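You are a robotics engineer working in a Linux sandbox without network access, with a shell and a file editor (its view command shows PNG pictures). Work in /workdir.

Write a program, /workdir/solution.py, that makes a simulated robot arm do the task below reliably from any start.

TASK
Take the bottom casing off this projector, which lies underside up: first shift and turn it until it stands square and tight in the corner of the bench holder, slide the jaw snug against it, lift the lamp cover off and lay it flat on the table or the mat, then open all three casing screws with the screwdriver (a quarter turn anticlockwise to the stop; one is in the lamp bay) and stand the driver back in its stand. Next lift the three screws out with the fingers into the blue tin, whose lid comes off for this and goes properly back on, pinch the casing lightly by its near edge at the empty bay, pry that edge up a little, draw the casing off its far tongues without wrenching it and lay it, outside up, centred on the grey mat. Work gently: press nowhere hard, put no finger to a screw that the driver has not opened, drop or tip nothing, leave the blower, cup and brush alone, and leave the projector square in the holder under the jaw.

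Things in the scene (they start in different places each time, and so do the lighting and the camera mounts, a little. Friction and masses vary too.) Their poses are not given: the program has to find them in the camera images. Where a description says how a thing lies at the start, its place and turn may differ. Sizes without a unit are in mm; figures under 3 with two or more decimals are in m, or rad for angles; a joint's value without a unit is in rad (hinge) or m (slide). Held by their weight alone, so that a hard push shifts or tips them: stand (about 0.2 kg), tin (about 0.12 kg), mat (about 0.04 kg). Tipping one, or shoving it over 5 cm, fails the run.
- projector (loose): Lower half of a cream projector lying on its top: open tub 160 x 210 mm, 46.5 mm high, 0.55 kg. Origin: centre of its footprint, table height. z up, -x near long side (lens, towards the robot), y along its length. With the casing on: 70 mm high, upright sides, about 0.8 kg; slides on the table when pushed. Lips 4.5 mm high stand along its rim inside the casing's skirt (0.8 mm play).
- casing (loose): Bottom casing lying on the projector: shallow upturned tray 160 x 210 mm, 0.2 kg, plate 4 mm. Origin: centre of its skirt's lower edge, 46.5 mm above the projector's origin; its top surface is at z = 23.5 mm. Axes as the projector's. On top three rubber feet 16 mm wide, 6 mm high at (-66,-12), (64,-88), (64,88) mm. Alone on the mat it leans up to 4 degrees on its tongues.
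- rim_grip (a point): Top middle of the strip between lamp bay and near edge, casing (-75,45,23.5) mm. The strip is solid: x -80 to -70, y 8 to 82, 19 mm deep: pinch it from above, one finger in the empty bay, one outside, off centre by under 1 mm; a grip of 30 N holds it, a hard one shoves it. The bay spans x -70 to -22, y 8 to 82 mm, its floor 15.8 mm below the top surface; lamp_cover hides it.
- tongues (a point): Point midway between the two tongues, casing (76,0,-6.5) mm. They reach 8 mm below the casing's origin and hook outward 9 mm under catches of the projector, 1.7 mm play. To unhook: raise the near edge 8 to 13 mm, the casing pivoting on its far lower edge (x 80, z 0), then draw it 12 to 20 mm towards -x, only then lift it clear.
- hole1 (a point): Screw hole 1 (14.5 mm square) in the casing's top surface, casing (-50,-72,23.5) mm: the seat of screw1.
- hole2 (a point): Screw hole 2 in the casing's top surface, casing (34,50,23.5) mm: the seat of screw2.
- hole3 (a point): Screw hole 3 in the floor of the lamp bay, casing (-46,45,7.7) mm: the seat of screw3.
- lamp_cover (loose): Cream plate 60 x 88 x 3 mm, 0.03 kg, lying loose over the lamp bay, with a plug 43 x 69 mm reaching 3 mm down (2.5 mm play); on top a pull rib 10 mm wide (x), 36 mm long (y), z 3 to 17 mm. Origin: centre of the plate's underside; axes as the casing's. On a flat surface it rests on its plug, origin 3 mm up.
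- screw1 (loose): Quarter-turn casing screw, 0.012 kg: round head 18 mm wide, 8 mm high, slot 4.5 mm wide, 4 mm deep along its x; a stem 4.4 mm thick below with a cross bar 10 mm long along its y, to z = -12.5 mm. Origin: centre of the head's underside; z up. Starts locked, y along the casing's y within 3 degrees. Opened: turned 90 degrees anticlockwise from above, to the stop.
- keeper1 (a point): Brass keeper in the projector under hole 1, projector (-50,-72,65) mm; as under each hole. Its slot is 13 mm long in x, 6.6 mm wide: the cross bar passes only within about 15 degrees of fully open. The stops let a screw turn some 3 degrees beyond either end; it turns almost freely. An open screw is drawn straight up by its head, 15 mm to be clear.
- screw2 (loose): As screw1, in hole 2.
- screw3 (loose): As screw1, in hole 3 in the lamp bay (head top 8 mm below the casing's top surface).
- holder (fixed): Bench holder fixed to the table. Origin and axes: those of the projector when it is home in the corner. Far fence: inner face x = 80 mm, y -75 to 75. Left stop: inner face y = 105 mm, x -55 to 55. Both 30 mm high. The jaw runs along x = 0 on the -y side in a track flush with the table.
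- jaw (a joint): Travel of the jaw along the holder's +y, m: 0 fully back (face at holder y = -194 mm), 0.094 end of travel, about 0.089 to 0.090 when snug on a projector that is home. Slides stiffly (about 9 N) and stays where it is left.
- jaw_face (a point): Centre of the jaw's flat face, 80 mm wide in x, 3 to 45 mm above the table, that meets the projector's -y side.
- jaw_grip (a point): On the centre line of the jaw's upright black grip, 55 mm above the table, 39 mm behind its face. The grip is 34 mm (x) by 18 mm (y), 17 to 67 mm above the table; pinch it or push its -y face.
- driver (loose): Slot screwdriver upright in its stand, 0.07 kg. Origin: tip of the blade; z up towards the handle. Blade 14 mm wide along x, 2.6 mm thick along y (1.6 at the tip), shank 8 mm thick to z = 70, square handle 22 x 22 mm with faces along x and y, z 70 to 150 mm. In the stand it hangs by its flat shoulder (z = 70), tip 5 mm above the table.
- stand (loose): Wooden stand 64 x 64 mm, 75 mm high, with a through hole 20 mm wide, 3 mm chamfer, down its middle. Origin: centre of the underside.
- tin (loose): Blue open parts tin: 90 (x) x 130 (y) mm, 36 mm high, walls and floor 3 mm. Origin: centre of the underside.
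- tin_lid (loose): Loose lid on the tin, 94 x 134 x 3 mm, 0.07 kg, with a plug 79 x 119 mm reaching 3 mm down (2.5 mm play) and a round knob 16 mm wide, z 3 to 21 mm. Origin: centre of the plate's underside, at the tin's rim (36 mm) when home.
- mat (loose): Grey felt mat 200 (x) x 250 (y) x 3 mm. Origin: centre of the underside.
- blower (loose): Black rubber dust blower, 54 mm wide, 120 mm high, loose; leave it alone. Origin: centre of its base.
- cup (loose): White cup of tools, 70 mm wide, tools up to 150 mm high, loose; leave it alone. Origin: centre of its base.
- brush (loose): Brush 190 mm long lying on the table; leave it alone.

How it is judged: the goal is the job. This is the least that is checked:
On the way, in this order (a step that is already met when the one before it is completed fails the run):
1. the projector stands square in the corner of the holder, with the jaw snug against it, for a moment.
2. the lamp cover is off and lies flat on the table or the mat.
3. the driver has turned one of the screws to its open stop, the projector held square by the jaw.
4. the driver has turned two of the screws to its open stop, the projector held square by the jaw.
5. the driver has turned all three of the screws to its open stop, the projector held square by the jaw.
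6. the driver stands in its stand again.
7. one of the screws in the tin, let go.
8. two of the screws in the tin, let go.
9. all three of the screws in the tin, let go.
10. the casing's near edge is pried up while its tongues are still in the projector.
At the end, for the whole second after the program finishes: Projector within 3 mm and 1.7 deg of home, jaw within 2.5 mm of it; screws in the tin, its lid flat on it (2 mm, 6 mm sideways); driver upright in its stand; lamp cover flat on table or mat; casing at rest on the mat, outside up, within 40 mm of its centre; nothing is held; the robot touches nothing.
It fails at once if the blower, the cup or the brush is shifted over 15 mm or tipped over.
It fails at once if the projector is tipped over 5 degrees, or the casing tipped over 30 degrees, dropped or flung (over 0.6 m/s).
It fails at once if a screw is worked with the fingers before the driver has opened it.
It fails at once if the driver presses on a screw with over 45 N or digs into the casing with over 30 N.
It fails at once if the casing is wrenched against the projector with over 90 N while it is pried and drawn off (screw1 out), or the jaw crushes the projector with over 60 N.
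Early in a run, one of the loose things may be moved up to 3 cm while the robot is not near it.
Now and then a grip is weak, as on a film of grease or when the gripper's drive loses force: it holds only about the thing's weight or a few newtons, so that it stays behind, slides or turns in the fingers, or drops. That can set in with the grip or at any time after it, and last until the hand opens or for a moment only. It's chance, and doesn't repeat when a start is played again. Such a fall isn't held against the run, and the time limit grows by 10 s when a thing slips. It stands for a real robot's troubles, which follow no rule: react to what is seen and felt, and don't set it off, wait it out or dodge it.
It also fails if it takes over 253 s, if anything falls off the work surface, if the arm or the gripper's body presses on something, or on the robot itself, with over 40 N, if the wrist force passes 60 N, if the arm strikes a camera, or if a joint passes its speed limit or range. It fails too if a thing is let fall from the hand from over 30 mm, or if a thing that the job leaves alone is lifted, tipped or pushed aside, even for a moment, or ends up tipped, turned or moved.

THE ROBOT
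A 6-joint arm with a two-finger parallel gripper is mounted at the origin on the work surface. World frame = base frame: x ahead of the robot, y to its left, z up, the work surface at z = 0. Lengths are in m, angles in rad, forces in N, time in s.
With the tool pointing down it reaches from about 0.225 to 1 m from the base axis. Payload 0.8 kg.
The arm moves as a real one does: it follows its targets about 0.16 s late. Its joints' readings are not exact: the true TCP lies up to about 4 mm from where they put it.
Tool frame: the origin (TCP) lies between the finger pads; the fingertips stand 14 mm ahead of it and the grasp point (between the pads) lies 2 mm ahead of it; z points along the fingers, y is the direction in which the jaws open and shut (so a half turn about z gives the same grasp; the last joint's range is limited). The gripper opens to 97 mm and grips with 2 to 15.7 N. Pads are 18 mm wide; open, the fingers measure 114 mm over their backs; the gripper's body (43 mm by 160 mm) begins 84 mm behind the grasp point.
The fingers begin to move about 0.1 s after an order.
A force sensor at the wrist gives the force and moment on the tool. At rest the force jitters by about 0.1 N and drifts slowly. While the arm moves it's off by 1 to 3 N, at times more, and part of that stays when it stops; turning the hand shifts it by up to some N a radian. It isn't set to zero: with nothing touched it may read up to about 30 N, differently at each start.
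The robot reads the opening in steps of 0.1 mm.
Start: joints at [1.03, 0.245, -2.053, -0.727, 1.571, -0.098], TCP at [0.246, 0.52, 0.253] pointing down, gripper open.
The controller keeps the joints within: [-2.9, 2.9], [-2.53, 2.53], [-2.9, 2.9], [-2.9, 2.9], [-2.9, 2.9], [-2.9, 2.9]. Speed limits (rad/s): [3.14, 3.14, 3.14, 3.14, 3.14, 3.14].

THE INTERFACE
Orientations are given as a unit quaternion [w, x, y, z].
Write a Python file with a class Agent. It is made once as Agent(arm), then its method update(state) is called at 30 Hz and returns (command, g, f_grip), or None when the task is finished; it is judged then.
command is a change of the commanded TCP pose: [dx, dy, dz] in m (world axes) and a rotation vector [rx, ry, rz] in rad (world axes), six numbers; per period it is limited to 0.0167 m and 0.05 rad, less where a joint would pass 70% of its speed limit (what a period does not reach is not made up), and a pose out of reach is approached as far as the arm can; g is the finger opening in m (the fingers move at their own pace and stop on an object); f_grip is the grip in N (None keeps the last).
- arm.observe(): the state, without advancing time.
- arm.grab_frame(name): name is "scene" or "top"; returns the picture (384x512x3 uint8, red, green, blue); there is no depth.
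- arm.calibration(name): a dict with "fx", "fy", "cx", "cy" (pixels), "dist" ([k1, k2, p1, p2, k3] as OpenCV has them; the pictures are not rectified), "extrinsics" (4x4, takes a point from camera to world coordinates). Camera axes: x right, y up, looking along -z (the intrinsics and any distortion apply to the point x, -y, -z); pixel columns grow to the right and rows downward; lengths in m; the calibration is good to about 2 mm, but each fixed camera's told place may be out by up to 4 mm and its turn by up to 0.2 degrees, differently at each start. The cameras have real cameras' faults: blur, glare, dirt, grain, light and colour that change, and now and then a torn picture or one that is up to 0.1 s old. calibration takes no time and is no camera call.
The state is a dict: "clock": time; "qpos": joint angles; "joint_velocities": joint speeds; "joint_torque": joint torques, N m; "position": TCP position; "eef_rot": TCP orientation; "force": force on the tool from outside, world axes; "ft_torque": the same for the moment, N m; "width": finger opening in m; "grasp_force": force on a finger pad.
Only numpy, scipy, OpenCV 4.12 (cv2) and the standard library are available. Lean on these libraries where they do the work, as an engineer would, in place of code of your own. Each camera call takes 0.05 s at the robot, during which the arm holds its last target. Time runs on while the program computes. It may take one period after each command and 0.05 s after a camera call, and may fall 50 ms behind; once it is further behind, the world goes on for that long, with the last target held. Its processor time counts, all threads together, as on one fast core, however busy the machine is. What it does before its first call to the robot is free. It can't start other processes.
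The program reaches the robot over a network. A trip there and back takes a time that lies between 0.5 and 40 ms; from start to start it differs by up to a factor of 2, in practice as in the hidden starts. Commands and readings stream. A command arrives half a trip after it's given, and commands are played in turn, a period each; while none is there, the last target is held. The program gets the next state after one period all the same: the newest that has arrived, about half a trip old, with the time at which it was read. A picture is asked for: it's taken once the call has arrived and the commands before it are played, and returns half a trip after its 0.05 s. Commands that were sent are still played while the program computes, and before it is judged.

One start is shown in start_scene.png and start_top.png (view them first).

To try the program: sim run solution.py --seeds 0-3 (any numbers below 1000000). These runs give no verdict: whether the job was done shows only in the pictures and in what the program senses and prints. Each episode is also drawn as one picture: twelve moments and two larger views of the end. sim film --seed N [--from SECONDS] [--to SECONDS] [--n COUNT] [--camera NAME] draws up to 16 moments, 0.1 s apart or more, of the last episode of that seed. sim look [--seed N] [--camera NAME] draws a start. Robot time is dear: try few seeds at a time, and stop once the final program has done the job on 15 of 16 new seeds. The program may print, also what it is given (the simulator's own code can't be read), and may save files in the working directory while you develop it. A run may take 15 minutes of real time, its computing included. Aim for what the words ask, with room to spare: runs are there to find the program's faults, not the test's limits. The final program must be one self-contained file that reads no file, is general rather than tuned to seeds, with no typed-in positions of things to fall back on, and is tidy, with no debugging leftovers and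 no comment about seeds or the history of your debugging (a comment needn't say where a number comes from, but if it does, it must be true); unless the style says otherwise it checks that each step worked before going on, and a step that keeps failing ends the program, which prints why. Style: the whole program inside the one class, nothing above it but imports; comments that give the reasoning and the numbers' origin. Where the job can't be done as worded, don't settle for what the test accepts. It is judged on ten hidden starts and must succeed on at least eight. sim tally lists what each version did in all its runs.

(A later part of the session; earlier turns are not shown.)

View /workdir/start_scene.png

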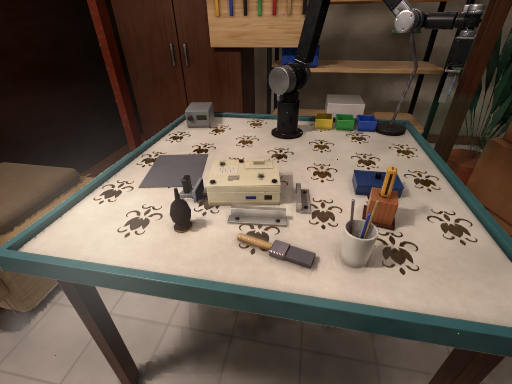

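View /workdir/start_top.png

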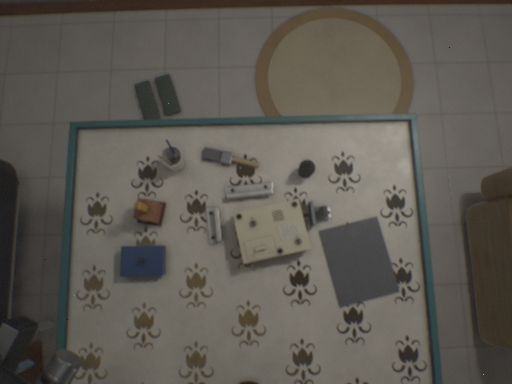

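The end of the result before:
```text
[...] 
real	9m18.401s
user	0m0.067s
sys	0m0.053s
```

```bash
cd /workdir && wc -l solution.py && sed -n 1,480p solution.py
```

```bash
cd /workdir && sed -n '481,$p' solution.py | head -c 29000
```

```text
1157 solution.py
import cv2
import numpy as np
from scipy import ndimage, optimize
from scipy.spatial.transform import Rotation


class Agent:
    """Takes the bottom casing off the projector.

    Cameras and arm are each some 4 mm out, while the screw slots leave 1.5 mm. So the top camera
    only finds the things and gives the projector's turn. Once the projector is clamped, three
    touches fix its place in the arm's own readings, and the difference between seen and felt
    corrects all later pictures.

    The job is one generator: each `yield` is a control period, after which `self.pose` (x, y, z,
    yaw, pitch, roll of the hand; all angles zero is straight down, jaws along y) is sent to the
    arm. A "frame" is (x, y, yaw) of a thing on the table. Units are m, rad, N and s. Sizes and
    places on the things are those of the task's description unless a comment says otherwise.
    """

    DT = 1 / 30
    UP, DOWN = np.array([0, 0, 1.0]), np.array([0, 0, -1.0])
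    TRIES = 5                 # of any one step, before the program gives up

    TIP = 0.014               # fingertips ahead of the TCP
    HALF_FINGERS = 0.00875    # axis to finger's back, hand shut: (114 - 97 + 0.5 mm left open) / 2
    GRIP = 15.7               # all the gripper has, and half of what the casing is said to bear

    # The arm with all joints at zero: axes, a point on each, and the tool. Fitted to logged pairs
    # of joint and TCP readings (0.1 mm residual).
    AXES = np.array([(0, 0, 1), (0, 1, 0), (0, -1, 0), (0, 1, 0), (0, 0, 1), (0, -1, 0)], float)
    JOINTS = np.array([(0, 0, 0), (0, 0, 0.2455), (0, 0, 0.73605), (0, 0, 1.14495),
                       (0, 0.0565, 1.29245), (0, 0.0565, 1.29245)])
    TCP_ZERO = np.array([0, -0.1406, 1.29245])
    TOOL_ZERO = Rotation.from_euler("YX", [-np.pi / 2, np.pi / 2]).as_matrix()
    # From step tests: a joint that reverses sticks until its target is 16 mrad off (shoulder and
    # elbow; less for the others), and its integrator takes such an offset over at 5.5 per second.
    # About 80 % of each band is fed forward, so that the feed alone never moves a joint.
    STICTION = np.array([9.5, 13.5, 13.0, 4.0, 3.0, 3.5]) * 1e-3
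    WINDUP = 5.5
    START_SAG = np.array([0.3, 0.5, 0.8]) * 1e-3   # logged: the first reading hangs this far off the first target

    AREA = np.array([(0.15, -0.56), (0.89, 0.56)])  # the table top that the top camera sees
    CELL = 0.002                                    # of the height map and the fine plan views
    # Dark spots: three feet and two screws on the casing; the holder's bolts, measured in pictures
    # of the projector at home. The first two of each set are the pair that is searched for.
    CASING_SPOTS = np.array([(64, -88), (64, 88), (-66, -12), (-50, -72), (34, 50)]) * 1e-3
    HOLDER_SPOTS = np.array([(106.5, -55), (106.5, 55), (-40, 131.5), (40, 131.5)]) * 1e-3

    CASING_TOP, BAY_FLOOR = 0.070, 0.0542
    SCREWS = np.array([(-0.050, -0.072, CASING_TOP), (0.034, 0.050, CASING_TOP), (-0.046, 0.045, BAY_FLOOR)])
    # The fingertips go down the handle to 9 mm above the stand: the blade then leads them by
    # 79 mm, and the driver must slide 71 mm before it can leave them.
    BLADE = 0.079
    # The strip is pinched 14 mm from the bay's end, as near the casing's middle as the finger fits,
    # so that its weight twists the grip least.
    STRIP = np.array([-0.075, 0.022])

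    class Failed(Exception):
        """A step cannot be done; ends the program."""

    class Slipped(Exception):
        """What was to be held is not in the fingers as it should be."""

    def __init__(self, arm):
        cv2.setNumThreads(1)
        self.arm = arm
        self.cams = {name: arm.calibration(name) for name in ("top", "scene")}
        self.state = None
        self.opening = 0.097
        self.intact = None            # while something is held: tells whether it still is
        self.shift = np.zeros(2)      # arm's coordinates minus the top camera's
        self.table = 0.0              # height of the table in the arm's readings
        self.home = self.stand = self.tin = self.mat = None
        self.backdrop = None          # the scene camera's view before the driver is taken
        self.laid = {}                # name: (frame, size) of what has been laid on the table
        self.job = self.work()

    def update(self, state):
        if self.state is None:
            self.start_servo(state)
        self.state = state
        self.wrenches = np.vstack([self.wrenches[-3:], np.r_[state["force"], state["ft_torque"]]])
        try:
            if self.intact is None or self.intact():
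                next(self.job)
            else:
                self.intact = None
                self.job.throw(self.Slipped("it has moved in the fingers or left them"))
        except StopIteration:
            return None
        except self.Failed as why:
            self.say(f"giving up: {why}")
            return None
        return self.servo(), self.opening, self.GRIP

    def say(self, text):
        print(f"{self.state['clock']:6.1f} s  {text}")

    # ------------------------------------------------------------------------------- geometry

    @staticmethod
    def turn(angle):
        c, s = np.cos(angle), np.sin(angle)
        return np.array([[c, -s], [s, c]])

    @staticmethod
    def heading(angle):
        return np.array([np.cos(angle), np.sin(angle), 0.0])

    @staticmethod
    def attitude(angles):
        return Rotation.from_euler("ZYX", np.asarray(angles) + (0, 0, np.pi))

    def place(self, frame, points):
        return frame[:2] + np.asarray(points) @ self.turn(frame[2]).T

    def local(self, frame, points):
        return (np.asarray(points) - frame[:2]) @ self.turn(frame[2])

    def outline(self, frame, size, centre=(0, 0)):
        return self.place(frame, centre + np.array([(-1, -1), (1, -1), (1, 1), (-1, 1)]) * size / 2)

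    def at(self, frame, x, y, tips):
        """The TCP position that puts the fingertips `tips` above the table at (x, y) of a frame."""
        return np.r_[self.place(frame, (x, y)), self.table + tips + self.TIP]

    def level(self, tcp):
        """Height of the fingertips above the table."""
        return tcp[2] - self.TIP - self.table

    def relief(self):
        """Height map of all that has been located. Sizes of fences and jaw are read off pictures."""
        blocks = [(self.mat, (0, 0), (0.2, 0.25), 0.003),
                  (self.home, (0.098, 0), (0.036, 0.16), 0.03), (self.home, (0, 0.123), (0.12, 0.036), 0.03),
                  (self.home, (0, -0.135), (0.08, 0.06), 0.067),
                  (self.home, (0, 0), (0.16, 0.21), self.CASING_TOP),
                  (self.home, (-0.046, 0.045), (0.048, 0.074), self.BAY_FLOOR),
                  (self.tin, (0, 0), (0.094, 0.134), 0.039), (self.stand, (0, 0), (0.07, 0.07), 0.075)]
        blocks += [(frame, (0, 0), size, 0.006) for frame, size in self.laid.values()]
        heights = np.zeros(np.rint((self.AREA[1] - self.AREA[0]) / self.CELL).astype(int), np.float32)
        for frame, centre, size, top in blocks:
            cells = (self.outline(frame, size, centre) - self.AREA[0]) / self.CELL
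            cv2.fillConvexPoly(heights, np.int32(np.rint(cells[:, ::-1])), top)
        return heights

    def sample(self, chart, points):
        """Values of a chart of the table at world points; zero off the table."""
        return ndimage.map_coordinates(chart, np.moveaxis((points - self.AREA[0]) / self.CELL, -1, 0), order=0)

    def height_at(self, point):
        return float(self.sample(self.relief(), np.array([point[:2]]))[0])

    def room_above(self, height):
        """Chart of the distance to the nearest thing taller than `height`, or to the table's edge."""
        free = np.pad(np.uint8(self.relief() <= height), 1)
        return cv2.distanceTransform(free, cv2.DIST_L2, 5)[1:-1, 1:-1] * self.CELL

    def free_spot(self, source, size, margin):
        """The nearest bare piece of table for a plate that is taken from frame `source`.

        Blower, cup and brush stand behind the things worked on, so no spot further from the robot
        than the source is taken, nor one with the driver's stand on the way to it."""
        offsets = np.mgrid[-0.3:0.01:0.01, -0.3:0.3:0.01].reshape(2, -1).T
        spots = source[:2] + offsets
        plate = np.mgrid[-0.5:0.5:5j, -0.5:0.5:5j].reshape(2, -1).T * size @ self.turn(source[2]).T
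        good = self.sample(self.room_above(0.0), spots[:, None] + plate).min(1) > margin
        way = source[:2] + np.linspace(0.3, 1, 8)[:, None, None] * offsets
        good &= np.linalg.norm(way - self.stand[:2], axis=2).min(0) > max(size) / 2 + 0.05
        good &= np.linalg.norm(spots, axis=1) > 0.3   # the arm reaches no nearer than 0.225
        if not good.any():
            raise self.Failed("there is no free spot on the table")
        return np.r_[spots[good][np.linalg.norm(offsets[good], axis=1).argmin()], source[2]]

    # ---------------------------------------------------------------------------------- servo

    def kinematics(self, q):
        """TCP position, tool rotation and Jacobian."""
        rot, origin, last = np.eye(3), np.zeros(3), np.zeros(3)
        axes, origins = [], []
        for axis, joint, angle in zip(self.AXES, self.JOINTS, q):
            origin, last = origin + rot @ (joint - last), joint
            axes.append(rot @ axis)
            origins.append(origin)
            rot = rot @ cv2.Rodrigues(axis * angle)[0]
        tcp = origin + rot @ (self.TCP_ZERO - last)
        return tcp, Rotation.from_matrix(rot @ self.TOOL_ZERO), np.hstack([np.cross(axes, tcp - origins), axes]).T

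    def start_servo(self, state):
        self.q, self.trailing, self.read = (np.array(state["qpos"], float) for _ in range(3))
        yaw = Rotation.from_quat(state["eef_rot"], scalar_first=True).as_euler("ZYX")[0]
        self.pose = np.r_[state["position"] + self.START_SAG, yaw, 0, 0]
        self.sent = self.pose[:3].copy(), self.attitude(self.pose[3:])
        self.sense, self.wound, self.resting = np.zeros((3, 6))
        self.wrenches = np.zeros((0, 6))

    def servo(self):
        """The command that takes the arm to `self.pose`, with the joints' friction fed forward.

        Left alone, the joints break loose one after the other and a straight lift veers 4 mm.
        So a joint that reverses gets a kick that fades as the servo's integrator takes over."""
        before, goal = self.q, self.attitude(self.pose[3:])
        for _ in range(2):
            tcp, rot, jacobian = self.kinematics(self.q)
            self.q = self.q + np.linalg.solve(jacobian, np.r_[self.pose[:3] - tcp, (goal * rot.inv()).as_rotvec()])
        step = 0.25 * (self.q - self.trailing)   # the joints trail their targets by about 4 periods
        self.trailing += step
        self.resting = np.where(abs(self.q - before) < 5e-6, self.resting + 1, 0)
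        self.sense = np.where((abs(step) > 5e-6) & (self.resting < 8), np.sign(step), self.sense)
        # A joint that creeps onto a resting target shows which way its integrator really leans.
        crept, self.read = self.state["qpos"] - self.read, np.array(self.state["qpos"])
        late = (self.resting >= 8) & (abs(crept) > 6e-5) & (crept * (self.q - self.read) > 0) & (crept * self.sense <= 0)
        self.sense[late] = np.sign(crept[late])
        self.wound[late] = (self.sense * self.STICTION / 2)[late]
        kick = self.sense * self.STICTION / 2 - self.wound
        self.wound += kick * self.WINDUP * self.DT

        tcp, rot, _ = self.kinematics(self.q + kick)
        move, spin = tcp - self.sent[0], (rot * self.sent[1].inv()).as_rotvec()
        # Clipped here, just inside the limits per period, so that the target stays known.
        move *= 0.0165 / max(0.0165, np.linalg.norm(move))
        spin *= 0.0495 / max(0.0495, np.linalg.norm(spin))
        self.sent = self.sent[0] + move, Rotation.from_rotvec(spin) * self.sent[1]
        return np.r_[move, spin]

    # --------------------------------------------------------------------------------- motion

    @property
    def tcp(self):
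        return np.array(self.state["position"])

    @property
    def yaw(self):
        return Rotation.from_quat(self.state["eef_rot"], scalar_first=True).as_euler("ZYX")[0]

    @property
    def wrench(self):
        """Force and moment, averaged over four periods. Only changes mean anything."""
        return self.wrenches.mean(0)

    def wait(self, seconds):
        for _ in range(round(seconds / self.DT)):
            yield

    def glide(self, goals, speed=0.3, blend=0.0, guard=None):
        """Moves smoothly through poses (angles left out are kept), starting each leg `blend` before
        the last one ends. Returns False if `guard()` stopped it on the way."""
        origin, last, begin, legs = self.pose.copy(), self.pose.copy(), 0, []
        for goal in goals:
            goal = np.r_[goal, last[len(goal):]]
            leg, last = goal - last, goal
            length, angle = np.linalg.norm(leg[:3]), np.linalg.norm(leg[3:])
            if length + angle < 1e-5:
                continue
            # A cubic peaks at 1.5 times its mean speed; limits: 1.2 m/s^2 and 1.45 rad/s.
            seconds = max(1.5 * length / speed, np.sqrt(6 * length / 1.2), 1.5 * angle / 1.45, 0.2)
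            u = np.linspace(0, 1, int(seconds / self.DT) + 2)[1:]
            share = u * u * (3 - 2 * u)
            legs.append((begin, share, leg))
            begin += max(1, np.count_nonzero((1 - share) * (length + 0.05 * angle) >= blend))
        for tick in range(max((b + len(s) for b, s, _ in legs), default=0)):
            if guard is not None and guard():
                self.pose[:3] = self.tcp
                return False
            self.pose = origin + sum(leg * s[min(tick - b, len(s) - 1)] for b, s, leg in legs if tick >= b)
            yield
        return True

    def rise(self, height, speed=0.15):
        yield from self.glide([self.pose[:3] + height * self.UP], speed)

    def travel(self, goal, yaw, tips, speed=0.4, berth=0.065):
        """Up until the fingertips are `tips` above the table, across, and down to `goal`. Below the
        top of the driver's handle the way keeps `berth` from the stand."""
        cruise = max(self.table + tips + self.TIP, goal[2])
        route = [np.r_[self.pose[:2], max(cruise, self.pose[2])]]
        if self.stand is not None and tips < 0.17:
            start, line = self.pose[:2], goal[:2] - self.pose[:2]
            along = (self.stand[:2] - start) @ line / max(line @ line, 1e-9)
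            aside = start + along * line - self.stand[:2]
            if 0 < along < 1 and np.linalg.norm(aside) < berth:
                via = self.stand[:2] + aside / np.linalg.norm(aside) * berth * 1.2
                route.append(np.r_[via, cruise, self.pose[3] + along * (yaw - self.pose[3])])
        route += [np.r_[goal[:2], cruise, yaw, 0, 0], goal]
        yield from self.glide(route, speed, blend=0.008)

    def settle(self, tolerance=0.0005):
        for _ in range(24):
            if np.linalg.norm(self.tcp - self.pose[:3]) < tolerance:
                break
            yield

    def feel(self, direction, distance, force, quick=0.0, speed=0.01):
        """Moves until `force` resists and returns the TCP there, or None after `distance`.

        The first `quick` of the way is done at 40 mm/s. The arm gives 2 to 6 N per mm and stops
        0.2 s late, so contacts are meant to come after that, and the target is then taken back."""
        yield from self.settle(0.001)
        yield from self.wait(0.1)
        rest, start = self.wrench[:3], self.pose[:3].copy()
        while True:
            gone = (self.tcp - start) @ direction
            pressed = (rest - self.state["force"]) @ direction > force
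            if pressed or gone > distance or (self.pose[:3] - start) @ direction > gone + 0.025:
                reached = self.tcp
                self.pose[:3] += direction * ((reached - self.pose[:3]) @ direction)
                yield
                return reached if pressed else None
            self.pose[:3] += (0.04 if gone + 0.008 < quick else speed) * self.DT * direction
            yield

    def release(self, opening):
        self.intact, self.opening = None, opening
        for _ in range(30):
            if abs(self.state["width"] - opening) < 0.0015:
                break
            yield

    def pinch(self, least, most):
        """Closes the fingers, checks the width, and from then on watches that something is held."""
        self.intact = None
        yield from self.settle()
        self.opening, widths = 0.0, []
        while len(widths) < 10 or (np.ptp(widths[-5:]) > 0.00015 and len(widths) < 45):
            yield
            widths.append(self.state["width"])
        if not least < widths[-1] < most:
            raise self.Slipped(f"the fingers closed to {widths[-1] * 1e3:.1f} mm")
        self.intact = self.holding

    def holding(self):
        return self.state["width"] > 0.0025   # the thinnest part held is a 4.4 mm stem

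    def firm(self):
        """A sound grip reads within a newton of what is asked; the weak ones met read half or less."""
        return self.state["grasp_force"] > 0.8 * self.GRIP

    def land(self, frame, opening, surface, doubt, cruise, gap=0.003):
        """Brings the open fingers `gap` above a surface and returns its height. If that is in
        `doubt`, the surface is felt for."""
        self.opening = opening
        yield from self.travel(self.at(frame, 0, 0, surface + doubt + (0.004 if doubt else gap)), frame[2], cruise)
        if doubt:
            contact = yield from self.feel(self.DOWN, 2 * doubt + 0.004, 3, speed=0.012)
            if contact is None:
                raise self.Slipped("nothing was felt where it should lie")
            surface = self.level(contact)
            # A smaller retreat than 5 mm is swallowed by the joints' friction while they are loaded.
            yield from self.rise(0.005)
            yield from self.wait(0.15)
            yield from self.glide([self.at(frame, 0, 0, surface + gap)], 0.02)
        return surface

    def lay(self, frame, tips, cruise, opening):
        """Carries a plate to where the fingertips will be `tips` high and lets go once it bears.
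        In a weak grip it may hang up to 12 mm low, or give way without any force."""
        yield from self.travel(self.at(frame, 0, 0, tips + 0.013), frame[2], cruise, speed=0.2, berth=0)
        yield from self.feel(self.DOWN, 0.015, 3, speed=0.012)
        yield from self.release(opening)

    def survey(self, side=-1):
        """Takes the arm out of the top camera's view of the projector and of the things on its left
        (or, with side 1, on its right) and returns a picture."""
        bearing = np.arctan2(self.home[1], self.home[0]) + 0.6 * side
        yield from self.travel(self.heading(bearing) * 0.34 + 0.2 * self.UP, self.pose[3], 0.18)
        return (yield from self.look())

    # --------------------------------------------------------------------------------- vision

    def project(self, points, camera="top"):
        """Pixels of world points. (cv2.projectPoints also builds a Jacobian, too slow for whole views.)"""
        cam = self.cams[camera]
        to_cam = np.diag([1, -1, -1]) @ np.linalg.inv(cam["extrinsics"])[:3]
        p = np.asarray(points) @ to_cam[:, :3].T + to_cam[:, 3]
        x, y = p[..., 0] / p[..., 2], p[..., 1] / p[..., 2]
        k1, k2, p1, p2, k3 = cam["dist"]
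        r = x * x + y * y
        radial = 1 + r * (k1 + r * (k2 + r * k3))
        return np.stack([cam["fx"] * (x * radial + 2 * p1 * x * y + p2 * (r + 2 * x * x)) + cam["cx"],
                         cam["fy"] * (y * radial + 2 * p2 * x * y + p1 * (r + 2 * y * y)) + cam["cy"]], -1)

    def grid(self, cell, area=None):
        low, high = self.AREA if area is None else area
        return np.dstack(np.meshgrid(np.arange(low[0], high[0] - cell / 2, cell),
                                     np.arange(low[1], high[1] - cell / 2, cell), indexing="ij"))

    def plan(self, image, height, cell, area=None, camera="top"):
        """The picture redrawn to scale on a level plane (or a height map): rows along x, columns along y."""
        xy = self.grid(cell, area) - self.shift
        uv = self.project(np.dstack([xy, np.broadcast_to(height, xy.shape[:2])]), camera)
        return cv2.remap(np.float32(image), np.float32(uv), None, cv2.INTER_CUBIC, borderMode=cv2.BORDER_REPLICATE)

    def look(self, camera="top", frames=4):
        """A picture scaled so that the tablecloth is white. Dropping each pixel's extremes before
        averaging removes a torn or stale frame."""
        yield from self.wait(0.2)
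        stack = np.sort([self.arm.grab_frame(camera) for _ in range(frames)], axis=0)
        image = stack[1:-1].mean(0, dtype=np.float32)
        return image / np.float32(np.percentile(self.plan(image, 0, 0.01, camera=camera), 70, axis=(0, 1)))

    @staticmethod
    def hue(image):
        """Redness and yellowness, nearly unchanged by shadows."""
        red, green, blue = cv2.split(image)
        return np.dstack([red - green, green - blue]) / ((red + green + blue) / 3 + 0.1)[..., None]

    def find_spots(self, image, spots, height, radius, area=None, allowed=None, slack=0):
        """Frame and contrast of the best match of a pattern of dark round spots, each of which may be
        `slack` cells out of place."""
        low, size = (self.AREA if area is None else area)[0], radius / self.CELL
        grey = np.log(self.plan(image.mean(-1), height, self.CELL, area).clip(0) + 0.06)
        core = cv2.GaussianBlur(grey, (0, 0), 0.35 * size)
        # A spot is darker than nearly all of a ring around it; the cloth's strokes are not.
        ring = [np.roll(core, np.rint(1.6 * size * self.heading(a)[:2]).astype(int), (0, 1))
                for a in np.arange(12) * np.pi / 6]
        isolated = np.partition(ring, 2, axis=0)[2] - core
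        dark = cv2.GaussianBlur(grey, (0, 0), size) - cv2.GaussianBlur(grey, (0, 0), size / 2)

        def read(values, points, order):
            return ndimage.map_coordinates(values, np.moveaxis((points - low) / self.CELL, -1, 0), order=order, prefilter=False)

        # Each pair of peaks as far apart as the first two spots proposes a frame (worked in complex numbers).
        peaks = low + self.CELL * np.argwhere((isolated == ndimage.maximum_filter(isolated, 5)) & (isolated > 0.04))
        peaks, pattern = peaks @ (1, 1j), spots @ (1, 1j)
        base, gaps = pattern[1] - pattern[0], peaks[None] - peaks[:, None]
        first, second = np.nonzero(abs(abs(gaps) - abs(base)) < 0.005 + slack * self.CELL)
        yaws = np.angle(gaps[first, second] / base)
        origins = (peaks[first] + peaks[second]) / 2 - np.exp(1j * yaws) * pattern[:2].mean()
        points = origins[:, None] + np.exp(1j * yaws)[:, None] * pattern
        contrast = read(ndimage.maximum_filter(isolated, 2 * slack + 1), np.dstack([points.real, points.imag]), 1)
        scores = np.sqrt(contrast.clip(0)).mean(1) ** 2   # favours all spots being there
        for k in np.argsort(-scores)[:200]:
            frame = np.array([origins[k].real, origins[k].imag, yaws[k]])
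            if allowed is None or allowed(frame):
                simplex = np.vstack([frame, frame + np.diag([0.001, 0.001, 0.01])])
                fit = optimize.minimize(lambda f: -read(dark, self.place(f, spots), 3).sum(), frame, method="Nelder-Mead",
                                        options={"initial_simplex": simplex, "xatol": 5e-5})
                return fit.x, scores[k]
        return None, 0.0

    def find_patch(self, values, size, height, yaws, weight=1.0):
        """Rough frame and contrast of the rectangle in which `values` step up across all four sides.
        `weight`, on the same 5 mm grid, says where to look."""
        cell = 0.005
        view = self.plan(values, height, cell)
        reach = int(np.hypot(*size) / 2 / cell) + 4
        around = np.moveaxis(np.mgrid[-reach:reach + 1, -reach:reach + 1], 0, -1) * cell
        best, score = None, -1.0
        for yaw in yaws:
            offset = around @ self.turn(yaw)
            outside = abs(offset) - np.divide(size, 2)
            steps = []
            for axis, sign in ((0, 1), (0, -1), (1, 1), (1, -1)):
                band = (abs(outside[..., axis]) < 0.015) & (outside[..., 1 - axis] < 0) & (offset[..., axis] * sign > 0)
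                inner, outer = band & (outside[..., axis] < 0), band & (outside[..., axis] > 0)
                steps.append(cv2.filter2D(view, -1, np.float32(inner / inner.sum() - outer / outer.sum())))
            match = np.sqrt(np.clip(steps, 0, None)).mean(0) ** 2 * weight
            if match.max() > score:
                score = match.max()
                best = np.r_[self.AREA[0] + cell * np.array(np.unravel_index(match.argmax(), match.shape)), yaw]
        return best, score

    def near(self, frame, radius):
        """Weight for `find_patch`: around a frame, or everywhere if there is none yet."""
        return 1.0 if frame is None else np.linalg.norm(self.grid(0.005) - frame[:2], axis=2) < radius

    def fit_boxes(self, values, boxes_mm, guess):
        """Refines a frame by drawing boxes (x size, y size, bottom, top; foremost first) in whatever
        colours fit best. Returns it with the share of the picture's variance that is explained."""
        boxes = np.array(boxes_mm) * 1e-3

        def corners(frame, box):
            outline = self.outline(frame, box[:2]) - self.shift
            return self.project(np.vstack([np.c_[outline, np.full(4, z)] for z in box[2:]]))

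        extent = np.vstack([corners(guess, box) for box in boxes])
        low = np.maximum(extent.min(0) - 4, 0).astype(int)
        high = np.minimum(extent.max(0) + 5, values.shape[1::-1]).astype(int)
        pixels = np.mgrid[low[0]:high[0], low[1]:high[1]].reshape(2, -1).T
        seen = values[pixels[:, 1], pixels[:, 0]].reshape(len(pixels), -1)
```

```text

        def misfit(frame):
            free, layers = np.ones(len(pixels)), []
            for box in boxes:
                uv = corners(frame, box)
                hull = uv[cv2.convexHull(np.float32(uv), returnPoints=False)[:, 0]]
                edge = np.roll(hull, -1, 0) - hull
                inward = np.c_[-edge[:, 1], edge[:, 0]] / np.linalg.norm(edge, axis=1)[:, None]
                depth = (inward @ pixels.T - (inward * hull).sum(1)[:, None]).min(0)
                cover = 0.5 + 0.5 * np.tanh(depth / 1.2)   # edges are blurred over about a pixel
                layers.append(cover * free)
                free = free * (1 - cover)
            layers = np.array(layers + [free]).T
            return (layers @ np.linalg.lstsq(layers, seen, rcond=None)[0] - seen).ravel()

        fit = optimize.least_squares(misfit, guess, x_scale=(0.002, 0.002, 0.03), loss="soft_l1", f_scale=0.05,
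                                     max_nfev=20, ftol=1e-4)
        return fit.x, 1 - np.mean(fit.fun ** 2) / seen.var(0).mean()

    def require(self, name, score, least):
        """Each `least` is about half of the worst score in practice pictures."""
        if not score > least:
            raise self.Failed(f"the {name} is not to be seen")

    def find_projector(self, image, area=None):
        frame, score = self.find_spots(image, self.CASING_SPOTS, 0.076, 0.008, area)
        self.require("projector", score, 0.2)
        return frame

    def find_casing(self, image):
        """Frame of the casing without its screws, and the rough height of its feet: 38 mm on the
        mat, 76 on the projector, 92 on top of the keepers, in between when it leans."""
        area = np.array([self.AREA[0], self.home[:2] + (0.14, 0.2)])

        grey = self.plan(cv2.blur(image.mean(-1), (5, 5)), 0.05, self.CELL)

        def outside_up(frame):   # three spots are few: the dark bay must be there too, in a bright plate
            seen = self.sample(grey, self.place(frame, [(-0.056, 0.025), (-0.036, 0.065), (0, 0), (0.03, 0.075), (-0.03, -0.04)]))
            return seen[:2].max() < 0.8 * seen[2:].min()

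        frame, score = self.find_spots(image, self.CASING_SPOTS[:3], 0.06, 0.008, area, outside_up, slack=3)
        self.say(f"casing score {score:.2f}")
        self.require("casing", score, 0.2)
        reach = (abs(self.local(self.home, frame[:2])) / (0.08, 0.105)).max()
        feet = 0.08 if reach < 0.8 else 0.058 if reach < 2 else 0.038
        camera = self.cams["top"]["extrinsics"][:3, 3]
        frame[:2] += (camera[:2] - frame[:2]) * (feet - 0.06) / (camera[2] - 0.06)   # along the line of sight
        return frame, feet

    def find_holder(self, image, projector):
        def allowed(frame):   # around the projector, and no bolt on it
            bolts = self.local(projector, self.place(frame, self.HOLDER_SPOTS))
            return (abs(frame[2] - projector[2]) < 0.6 and np.linalg.norm(frame[:2] - projector[:2]) < 0.14
                    and (abs(bolts) > (0.085, 0.11)).any(1).all())

        area = projector[:2] + [(-0.2, -0.25), (0.27, 0.28)]
        frame, score = self.find_spots(image, self.HOLDER_SPOTS, 0.008, 0.006, area, allowed)
        self.require("holder", score, 0.1)
        return frame

    def find_stand(self, image):
        """A reddish block with yellow above it; at first sight the yellow tells it from the blower."""
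        yellow = cv2.GaussianBlur(self.plan(image[..., 1] - image[..., 2], 0.12, 0.005), (0, 0), 2).clip(0)
        guess, _ = self.find_patch(image[..., 0] - image[..., 1], (0.07, 0.07), 0.06, (-0.5, 0, 0.5),
                                   yellow * self.near(self.stand, 0.05))
        boxes = [(21, 21, 75, 155), (64, 64, 0, 75), (74, 74, 0, 6)]   # the last is a foot seen in the pictures
        frame, quality = self.fit_boxes(self.hue(image), boxes, guess)
        self.require("driver's stand", quality, 0.35)
        return np.r_[frame[:2], (frame[2] + np.pi / 4) % (np.pi / 2) - np.pi / 4]

    def find_blue(self, image, name, boxes_mm, last):
        """The lid or the shut tin. Blue minus red mixes linearly in a blurred edge, so the edge is not
        pulled towards the darker side as it is in `hue`."""
        guess, _ = self.find_patch(-self.hue(image).sum(-1), (0.094, 0.134), boxes_mm[0][3] * 1e-3,
                                   np.arange(-1.5, 1.6, 0.25), self.near(last, 0.05))
        frame, quality = self.fit_boxes(image[..., 2] - image[..., 0], boxes_mm, guess)
        self.require(name, quality, 0.4)
        return frame

    def find_shut_tin(self, image):
        return self.find_blue(image, "tin", [(94, 134, 36, 39), (90, 130, 0, 36)], self.tin)

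    def find_open_tin(self, image):
        """Floor, inner walls and outside are fitted apart, and in `hue`, as the inside is full of shadows."""
        frame, quality = self.fit_boxes(self.hue(image), [(84, 124, 3, 3), (84, 124, 36, 36), (90, 130, 0, 36)], self.tin)
        self.require("open tin", quality, 0.4)
        return frame

    def find_mat(self, image):
        # Closing wipes out the cloth's pattern; colour counts against a grey thing.
        grey = np.log(cv2.morphologyEx(image.max(-1), cv2.MORPH_CLOSE, np.ones((9, 9))).clip(0.3, None))
        yaws = np.arange(-2.3, 0.8, 0.1) if self.mat is None else self.mat[2] + np.arange(-0.3, 0.31, 0.1)
        guess, score = self.find_patch(-grey - abs(self.hue(image)).sum(-1), (0.2, 0.25), 0.003, yaws,
                                       self.near(self.mat, 0.05))
        self.require("mat", score, 0.07)
        return self.fit_boxes(grey, [(200, 250, 0, 3)], guess)[0]

    def find_cover(self, image, lost):
        """Where the lamp cover may lie, as (frame, height of its plate), likelier first: where the table
        shows it, or, as cream on cream cannot be seen, on the casing under where it was lost."""
        bare = self.sample(self.room_above(0.01), self.grid(0.005)) > 0.02
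        # Cream is yellow and bright; the cloth's pattern is yellow too, but darker and redder.
        red, yellow = cv2.split(cv2.GaussianBlur(self.hue(image), (0, 0), 0.8))
        bright = image[..., 1] / cv2.morphologyEx(image[..., 1], cv2.MORPH_CLOSE, np.ones((21, 21)))
        cream = (yellow - red).clip(0, 0.2) * (4 * bright - 2.4).clip(0, 1)
        guess, score = self.find_patch(cream, (0.06, 0.088), 0.006, lost[2] + np.arange(-1.5, 1.6, 0.25),
                                       bare * self.near(lost, 0.12))
        self.say(f"cover score {score:.3f} {guess}")
        on_table = self.fit_boxes(cream, [(60, 88, 0, 6)], guess)[0], 0.006
        on_casing = lost, self.CASING_TOP + 0.005
        # In practice pictures it scored 0.033 or more when it was there, 0.021 at most when not.
        return [on_table, on_casing] if score > 0.027 or self.height_at(lost) < 0.05 else [on_casing, on_table]

    def find_knob(self, image, lost, height):
        """The lid's knob, near where it was lost: a spot that is not blue with blue all around it."""
        area = lost[:2] + [(-0.09, -0.09), (0.09, 0.09)]
        blue = cv2.GaussianBlur(self.plan(image[..., 2] - image[..., 0], height, self.CELL, area), (0, 0), 2)
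        ring = np.min([np.roll(blue, np.rint(reach * self.heading(a)[:2] / self.CELL).astype(int), (0, 1))
                       for a in np.arange(12) * np.pi / 6 for reach in (0.024, 0.034)], axis=0)
        spot = np.minimum(ring - blue, ring)
        self.say(f"knob score {spot.max():.3f}")
        return np.r_[area[0] + self.CELL * np.array(np.unravel_index(spot.argmax(), spot.shape)), lost[2]]

    def find_stray_screw(self, image, before, lost):
        """Where a screw-sized change has appeared since `before`, away from the holes and the tin."""
        change = np.log(image + 0.1) - np.log(before + 0.1)
        blob = abs(cv2.GaussianBlur(change, (0, 0), 1.5) - cv2.GaussianBlur(change, (0, 0), 4)).mean(-1)
        blob, points = self.plan(blob, self.relief() + 0.006, self.CELL), self.grid(self.CELL)
        blob[np.linalg.norm(points - lost[:2], axis=2) > 0.2] = 0
        blob[(abs(self.local(self.tin, points)) < (0.048, 0.068)).all(2)] = 0
        for hole in self.place(self.home, self.SCREWS[:, :2]):
            blob[np.linalg.norm(points - hole, axis=2) < 0.012] = 0
        self.say(f"stray score {blob.max():.3f} {points[np.unravel_index(blob.argmax(), blob.shape)]}")
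        return points[np.unravel_index(blob.argmax(), blob.shape)] if blob.max() > 0.08 else None

    def handle_seen(self, point, low, high, backdrop=None):
        """Whether the scene camera sees the yellow handle above `point` between two heights. What is
        yellow in the picture `backdrop` too (the cloth's pattern can be) does not count."""
        sight = point[:2] - self.cams["scene"]["extrinsics"][:2, 3]
        across = np.array([-sight[1], sight[0]]) / np.linalg.norm(sight)
        s, z = np.mgrid[-0.02:0.02:21j, low:high:8j]
        uv = np.float32(self.project(np.dstack([point[:2] + s[..., None] * across, z]), "scene"))

        def yellow(image, least):
            hue = self.hue(cv2.remap(image, uv, None, cv2.INTER_LINEAR))
            return (hue[..., 1] > least) & (hue[..., 1] > hue[..., 0])

        seen = yellow((yield from self.look("scene", 3)), 0.35)
        if backdrop is not None:
            seen &= ~ndimage.binary_dilation(yellow(backdrop, 0.2))
        self.say(f"handle share {seen.mean():.2f}")
        return seen.mean() > 0.15   # the handle fills 0.3 to 0.5 of this 40 mm wide window

    # -------------------------------------------------------------------------------- the job

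    def work(self):
        for step, done in ((self.clamp_projector, "the projector is home under the jaw"),
                           (self.remove_cover, "the lamp cover lies on the table"),
                           (self.open_screws, "the screws are open and the driver is in its stand"),
                           (self.store_screws, "the screws are in the tin and its lid is on"),
                           (self.remove_casing, "the casing lies on the mat")):
            yield from step()
            self.say(done)

    # ---- projector and jaw

    def shove(self, frame, start, way, yaw, opening, distance, force, quick=0.0, tips=0.056):
        """Lowers the fingers at `start` and pushes along `way` (both in `frame`, as is `yaw`) until
        `force` resists; returns where that was. By default the tips are on the casing's skirt,
        above lens and jaw."""
        direction, self.opening = self.heading(frame[2] + way), opening
        goal = self.at(frame, *start, tips)
        for _ in range(self.TRIES):
            yield from self.travel(np.r_[goal[:2], self.table + 0.08 + self.TIP], frame[2] + yaw, 0.1)
            if (yield from self.feel(self.DOWN, 0.08 - tips - 0.006, 5, quick=1)) is None:
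                break
            goal, distance, quick = goal - 0.02 * direction, distance + 0.02, quick + 0.02
        else:
            raise self.Failed("there is no room for the fingers beside the projector")
        yield from self.glide([goal])
        contact = yield from self.feel(direction, distance, force, quick)
        if contact is None:
            raise self.Failed("a push met no stop where the holder should be")
        yield from self.glide([self.pose[:3] - 0.006 * direction])
        return contact[:2]

    def clamp_projector(self):
        image = yield from self.look()
        projector = self.find_projector(image)
        holder = self.find_holder(image, projector)
        self.stand, self.tin, self.mat = self.find_stand(image), self.find_shut_tin(image), self.find_mat(image)
        yield from self.glide([np.r_[0.3 * self.heading(self.yaw / 2)[:2], self.pose[2] - 0.02, self.yaw / 2]], 0.45)
        area = holder[:2] + [(-0.2, -0.2), (0.15, 0.17)]
        for _ in range(self.TRIES):
            near = yield from self.push_home(holder, projector)
            # The hand waits behind the jaw, out of the picture.
            yield from self.travel(self.at(holder, 0, -0.265, 0.1), holder[2], 0.1)
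            projector = self.find_projector((yield from self.look()), area)
            off = self.local(holder, projector[:2])
            self.say(f"off {off * 1e3} {np.degrees(projector[2] - holder[2]):.2f}")
            # Two fits in the same camera agree to about 1 mm and 0.5 degrees.
            if abs(off).max() < 0.0025 and abs(projector[2] - holder[2]) < 0.018:
                break
        else:
            raise self.Failed("the projector will not go into the corner")

        # The jaw's grip is pushed from behind; it slides at 9 N, so 15 N is snug.
        holder[:2] += self.turn(holder[2])[:, 0] * (self.local(holder, near)[0] + 0.08 + self.HALF_FINGERS)
        jaw = yield from self.shove(holder, (0, -0.265), np.pi / 2, 0, 0.0, 0.118, 15, 0.092, tips=0.04)
        yield from self.travel(self.at(holder, 0, -0.24, 0.1), holder[2], 0.1)
        seen = self.find_projector((yield from self.look()), area)
        # The slots run along x, so y matters most: it is felt in line with two of the screws.
        side = yield from self.shove(holder, (-0.045, self.local(holder, jaw)[1] + 0.041), np.pi / 2, 0, 0.0, 0.02, 7)
        axes = self.turn(seen[2])
        origin = axes @ (near @ axes[:, 0] + self.HALF_FINGERS + 0.08, side @ axes[:, 1] + self.HALF_FINGERS + 0.105)
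        self.home, self.shift = np.r_[origin, seen[2]], origin - seen[:2]
        # Snug, the back of the jaw's grip is 105 + 39 + 9 mm from the projector's middle.
        gap = -self.local(self.home, jaw)[1] - 0.153 - self.HALF_FINGERS
        self.say(f"gap {gap * 1e3:.1f} shift {self.shift * 1e3} yaw {np.degrees(seen[2] - projector[2]):.2f}")
        if abs(gap) > 0.002:
            raise self.Failed("the jaw has stopped short of the projector")
        yield from self.travel(self.at(self.home, -0.01, -0.02, self.CASING_TOP + 0.009), self.home[2], 0.095)
        top = yield from self.feel(self.DOWN, 0.018, 3)
        if top is None:
            raise self.Failed("the casing's top was not felt")
        self.table = top[2] - self.TIP - self.CASING_TOP
        for frame in (self.stand, self.tin, self.mat):
            frame[:2] += self.shift

    def push_home(self, holder, projector):
        """Two spread fingers turn the projector square as they push it to the fence, then to the
        stop. Sliding has taken up to 10 N. A last push with the shut hand makes it tight at the fence;
        where that ends is returned."""
        edge = self.local(holder, self.place(projector, [(-0.08, -0.06), (-0.08, 0.06)]))
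        x = edge[:, 0].min() - 0.035
        y = self.local(holder, projector[:2])[1]
        near = yield from self.shove(holder, (x, y), 0, 0, 0.097, -0.075 - x, 15, -0.1 - x)
        yield from self.shove(holder, (0, -0.205), np.pi / 2, np.pi / 2, 0.097, 0.105, 14, 0.082)
        x = self.local(holder, near)[0] - 0.008
        return (yield from self.shove(holder, (x, 0), 0, np.pi / 2, 0.0, -0.075 - x, 15, -0.1 - x))

    # ---- lamp cover

    def remove_cover(self):
        size = np.array([0.06, 0.088])
        cover = np.r_[self.place(self.home, self.SCREWS[2, :2]), self.home[2]]
        spot = self.free_spot(cover, size, 0.05)   # leaves a finger room at the projector's near side
        across = np.array([0, 0, np.pi / 2])       # the rib is pinched by its flat sides
        places, opening, doubt = [(cover, self.CASING_TOP + 0.003)], 0.026, 0.0
        for _ in range(self.TRIES):
            cover, plate = places.pop(0)
            held = False
            try:
                yield from self.land(cover + across, opening, plate, doubt, 0.11)
                yield from self.pinch(0.008, 0.013)
                held = True
                yield from self.rise(0.008, 0.04)
                # On the table the plate's top is 6 mm high. Carried, its plug clears the casing's feet by 11 mm.
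                yield from self.lay(spot + across, 0.009, 0.096 if plate > 0.03 else 0.03, 0.03)
                self.laid["cover"] = spot, size
                return
            except self.Slipped as why:
                self.say(f"lamp cover: {why}")
                lost = np.r_[self.tcp[:2], self.home[2]]
                yield from self.release(0.03)
                if held or not places:
                    places = self.find_cover((yield from self.survey()), lost)
                opening, doubt = 0.045, 0.008
        raise self.Failed("the lamp cover cannot be taken off")

    # ---- driver

    def open_screws(self):
        # Either may have been moved since the first picture.
        image = yield from self.survey()
        self.stand, self.tin = self.find_stand(image), self.find_shut_tin(image)
        self.backdrop = yield from self.look("scene", 3)
        slots = {1: 0.0, 2: 0.0, 0: 0.0}   # screws still to open, and how far each has been turned
        for _ in range(self.TRIES):
            try:
                yield from self.take_driver()
                for n in list(slots):
                    yield from self.open_screw(n, slots)
                    del slots[n]
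            except self.Slipped as why:
                self.say(f"driver: {why}")
            yield from self.return_driver(slipped=bool(slots))
            if not slots:
                return
        raise self.Failed("the screws cannot be opened")

    def watch_driver(self):
        """A long tool must not move in the fingers at all, so a weak grip counts as a slip."""
        self.intact = lambda: self.firm() and 0.021 < self.state["width"] < 0.024

    def take_driver(self):
        # The blade lies along the stand's x, to within the 10 degrees or so that the pads take out.
        self.opening = 0.045
        yield from self.travel(self.at(self.stand, 0, 0, self.BLADE + 0.005), self.stand[2], 0.18)
        yield from self.pinch(0.021, 0.023)
        self.watch_driver()
        yield from self.lift_driver(0.092)

    def lift_driver(self, blade):
        """Raises the blade to a height and looks whether the driver has come along: its handle should
        end 9 mm below the fingertips, which looks like up to 22 mm from the scene camera."""
        yield from self.glide([np.r_[self.pose[:2], self.table + blade + self.BLADE + self.TIP]], 0.12)
        tips = self.level(self.pose)
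        if (yield from self.handle_seen(self.pose, tips - 0.034, tips - 0.025, self.backdrop)):
            raise self.Slipped("it has slid down in the fingers")

    def open_screw(self, n, slots):
        slot = yield from self.seat_blade(n, {slots[n], 0.0})
        yield from self.rise(0.0012)   # just off the slot's bottom
        try:
            stopped = yield from self.turn_to_stop()
        finally:
            # The slot trails the blade by up to 14 degrees of play (1.6 x 14 mm in 4.5 mm).
            slots[n] = np.clip(self.yaw - self.home[2] - 0.2, slot, np.pi / 2)
        # Turning back into the play frees the blade, which would otherwise lift the screw.
        yield from self.glide([np.r_[self.pose[:3], self.home[2] + np.radians(97)]])
        yield from self.wait(0.15)
        yield from self.rise(0.006, 0.03)
        if not stopped:   # then the slot must prove to lie across
            yield from self.seat_blade(n, {np.pi / 2})
            yield from self.rise(0.006, 0.03)
        yield from self.lift_driver(0.1)

    def turn_to_stop(self):
        """Turns anticlockwise and returns whether the stop was felt.

        The stop (93 degrees, plus the play) is soft: logged, it gives 0.02 N m at 111 degrees and
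        0.04 at 118. The moment sensor's offset goes round with the hand by up to 0.4 N m, so it is
        fitted as a sine during the free part of the turn."""
        free, offset = [], None
        while True:
            angle = self.yaw - self.home[2]
            terms = (np.cos(angle), np.sin(angle), 1)
            if angle < np.radians(100) or not free:
                free.append((*terms, self.state["ft_torque"][2]))
            else:
                if offset is None:
                    offset = np.linalg.lstsq(np.array(free)[:, :3], np.array(free)[:, 3], rcond=0.01)[0]
                if angle > np.radians(106) and offset @ terms - self.wrench[5] > 0.025:
                    self.say(f"stop {np.degrees(angle):.1f}")
                    return True
                if angle > np.radians(122):
                    return False
            self.pose[3] += (0.9 if angle < np.radians(80) else 0.3) * self.DT
            yield

    def seat_blade(self, n, slots):
        """Lowers the blade into screw n, whose slot lies at one of the angles `slots`, and returns which.
        The height of the touch tells the slot's bottom (4 mm above the seat) from the top of the
        head (8 mm); misses are tried again beside and askew."""
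        x, y, seat = self.SCREWS[n]
        misses = ((0, 0), (0.0016, 0), (-0.0016, 0), (0, -0.25), (0, 0.25), (0.003, 0), (-0.003, 0))
        cruise = 0.1
        for slot, (aside, askew) in [(slot, miss) for slot in sorted(slots, reverse=True) for miss in misses]:
            frame = np.r_[self.place(self.home, (x, y)), self.home[2] + slot + askew]
            yield from self.travel(self.at(frame, 0, aside, seat + 0.012 + self.BLADE), frame[2], cruise + self.BLADE, 0.3, 0)
            contact = yield from self.feel(self.DOWN, 0.011, 3, speed=0.008)
            height = np.inf if contact is None else self.level(contact) - self.BLADE - seat
            self.say(f"screw {n} blade {height * 1e3:.2f}")
            if 0.0025 < height < 0.0058:
                return slot
            if not 0.0058 <= height < 0.01:   # neither: the driver has moved in the fingers
                break
            cruise = 0
            yield from self.rise(0.005)
        raise self.Slipped("the blade does not find the slot")

    def catch_driver(self):
        """Renews a grip that stays weak: stands the driver on its blade, on whatever is below, and
        opens the fingers just enough to pinch it again."""
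        yield from self.wait(0.2)
        if self.holding() and not self.firm():
            way = self.level(self.pose) - self.BLADE - self.height_at(self.pose)
            yield from self.feel(self.DOWN, way, 2.5, quick=way - 0.01)
            yield from self.release(0.026)
            yield from self.pinch(0.021, 0.032)
        self.watch_driver()

    def return_driver(self, slipped):
        """Puts the driver back the way it came out, and checks in the scene camera that it stands there."""
        for _ in range(self.TRIES):
            try:
                if self.holding() and np.linalg.norm(self.pose[:2] - self.stand[:2]) > 0.002:
                    if slipped:
                        yield from self.catch_driver()
                    # After a slip the blade may hang as much lower as the handle is long.
                    blade = 0.15 if slipped else 0.085
                    yield from self.travel(self.at(self.stand, 0, 0, blade + self.BLADE), self.stand[2],
                                           max(blade, 0.1) + self.BLADE, 0.25, 0)
                break
            except self.Slipped as why:
                self.say(f"driver: {why}")
                slipped = True
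        else:
            raise self.Failed("the driver cannot be brought back to its stand")
        self.intact = None   # above the hole, a slip only takes it where it belongs
        if self.holding():
            yield from self.thread_driver(slipped)
        yield from self.release(0.045)
        yield from self.glide([np.r_[self.pose[:2], max(self.pose[2], self.table + 0.18 + self.TIP)]])
        if not (yield from self.handle_seen(self.stand, 0.115, 0.145)):
            raise self.Failed("the driver has fallen")

    def thread_driver(self, slipped):
        """Lowers the driver until its shoulder bears. On the stand's top the blade stops 70 mm early;
        the hole is then sought mainly along the hand's x, the way a driver tilts between the pads."""
        seat = self.at(self.stand, 0, 0, self.BLADE + 0.005)
        for x, y in ((0, 0), (5, 0), (-5, 0), (0, 5), (0, -5), (11, 0), (-11, 0), (18, 0), (-18, 0)):
            yield from self.glide([np.r_[self.place(self.stand, (x * 1e-3, y * 1e-3)), self.pose[2]]])
            for _ in range(2):   # a blade that only brushed the chamfer goes on at the second push
                way = self.pose[2] - seat[2]
                contact = yield from self.feel(self.DOWN, way + 0.002, 4, *((0, 0.025) if slipped else (way - 0.006,)))
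                if contact is None or contact[2] < seat[2] + 0.062:
                    return
                slipped = True
            yield from self.rise(0.008)
        raise self.Failed("the driver does not go into its stand")

    # ---- screws and tin

    def store_screws(self):
        size = np.array([0.094, 0.134])
        spot = self.free_spot(self.tin, size, 0.022)
        shut = yield from self.lid_to_table(self.tin, 0.039, 0.003, spot)
        self.laid["lid"] = spot, size
        before = yield from self.survey()
        lid = self.find_blue(before, "lid", [(94, 134, 3, 6)], spot)
        self.say(f"lid {self.local(spot, lid[:2]) * 1e3} {np.degrees(lid[2] - spot[2]):.1f} shut {shut:.4f}")
        # Seen shut and seen open, the tin was 1 mm off to opposite sides in practice pictures.
        self.tin = (self.tin + self.find_open_tin(before)) / 2
        # Going back the way it came is surer than two camera fits, unless it has plainly moved.
        if np.linalg.norm(lid[:2] - spot[:2]) < 0.003 and abs(lid[2] - spot[2]) < 0.04:
            lid = spot
        for n, berth in ((0, -0.035), (1, 0.035), (2, 0.0)):
            yield from self.store_screw(n, berth, before)

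        for _ in range(self.TRIES):
            try:
                # The pads centre the lid across; along them it stays as it is seen.
                yield from self.land(lid, 0.04, 0.006, 0.0, 0.08)
                yield from self.pinch(0.013, 0.018)
                yield from self.seat_lid(shut + 0.003)
                # With its plug on the rim the lid's middle is at least 1.5 mm higher than at first.
                yield from self.rise(0.005)
                contact = yield from self.feel(self.DOWN, 0.025, 3)
                self.say(f"lid on {(self.level(contact) - shut) * 1e3:.2f}")
                if contact is not None and abs(self.level(contact) - shut) < 0.0008:
                    del self.laid["lid"]
                    return
                self.say("lid: it has not dropped into the tin")
                astray = self.tin, 0.041, 0.004
            except self.Slipped as why:
                self.say(f"lid: {why}")
                astray = yield from self.seek_lid()
            # It is laid flat on the table, where its turn can be seen, and both are measured anew.
            yield from self.lid_to_table(*astray, spot)
            image = yield from self.survey()
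            lid = self.find_blue(image, "lid", [(94, 134, 3, 6)], spot)
            self.tin = self.find_open_tin(image)
        raise self.Failed("the lid will not go on")

    def seat_lid(self, tips):
        """Lowers the lid into the tin and lets go. If it bears early, its plug is on the rim, and it
        is tried one play (2.5 mm) to each side."""
        cruise, hover = 0.062, 0.013
        for x, y in ((0, 0), (0, 0.0025), (0, -0.0025), (0.0025, 0), (-0.0025, 0)):
            yield from self.travel(self.at(self.tin, x, y, tips + hover), self.tin[2], cruise, speed=0.2, berth=0)
            contact = yield from self.feel(self.DOWN, hover + 0.002, 3, speed=0.012)
            self.say(f"seat {np.nan if contact is None else (self.level(contact) - tips) * 1e3:.1f}")
            if contact is None or not 0.0008 < self.level(contact) - tips < 0.004:   # home, or it has slid in the grip
                break
            cruise, hover = 0, 0.006
            yield from self.rise(0.005)
        else:
            yield from self.feel(self.DOWN, 0.008, 3)
        yield from self.release(0.04)

    def seek_lid(self):
        """After a slip: the frame of the knob, the height of the plate and how doubtful that is."""
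        lost = np.r_[self.tcp[:2], self.tin[2]]
        yield from self.release(0.04)
        image = yield from self.survey()
        knob = self.find_knob(image, lost, 0.035)
        apart = (abs(self.local(self.tin, knob[:2])) / (0.094, 0.134)).max()
        # Clear of the tin, leaning on it, or lying on it.
        plate, doubt = (0.006, 0.006) if apart > 1 else (0.026, 0.022) if apart > 0.4 else (0.042, 0.008)
        return self.find_knob(image, lost, plate + 0.012), plate, doubt

    def lid_to_table(self, lid, plate, doubt, spot):
        """Lays the lid on `spot`; returns the height at which its plate was first felt."""
        first = None
        for _ in range(self.TRIES):
            try:
                nearby = np.linalg.norm(self.pose[:2] - lid[:2]) < 0.01
                felt = yield from self.land(lid, 0.04, plate,
```

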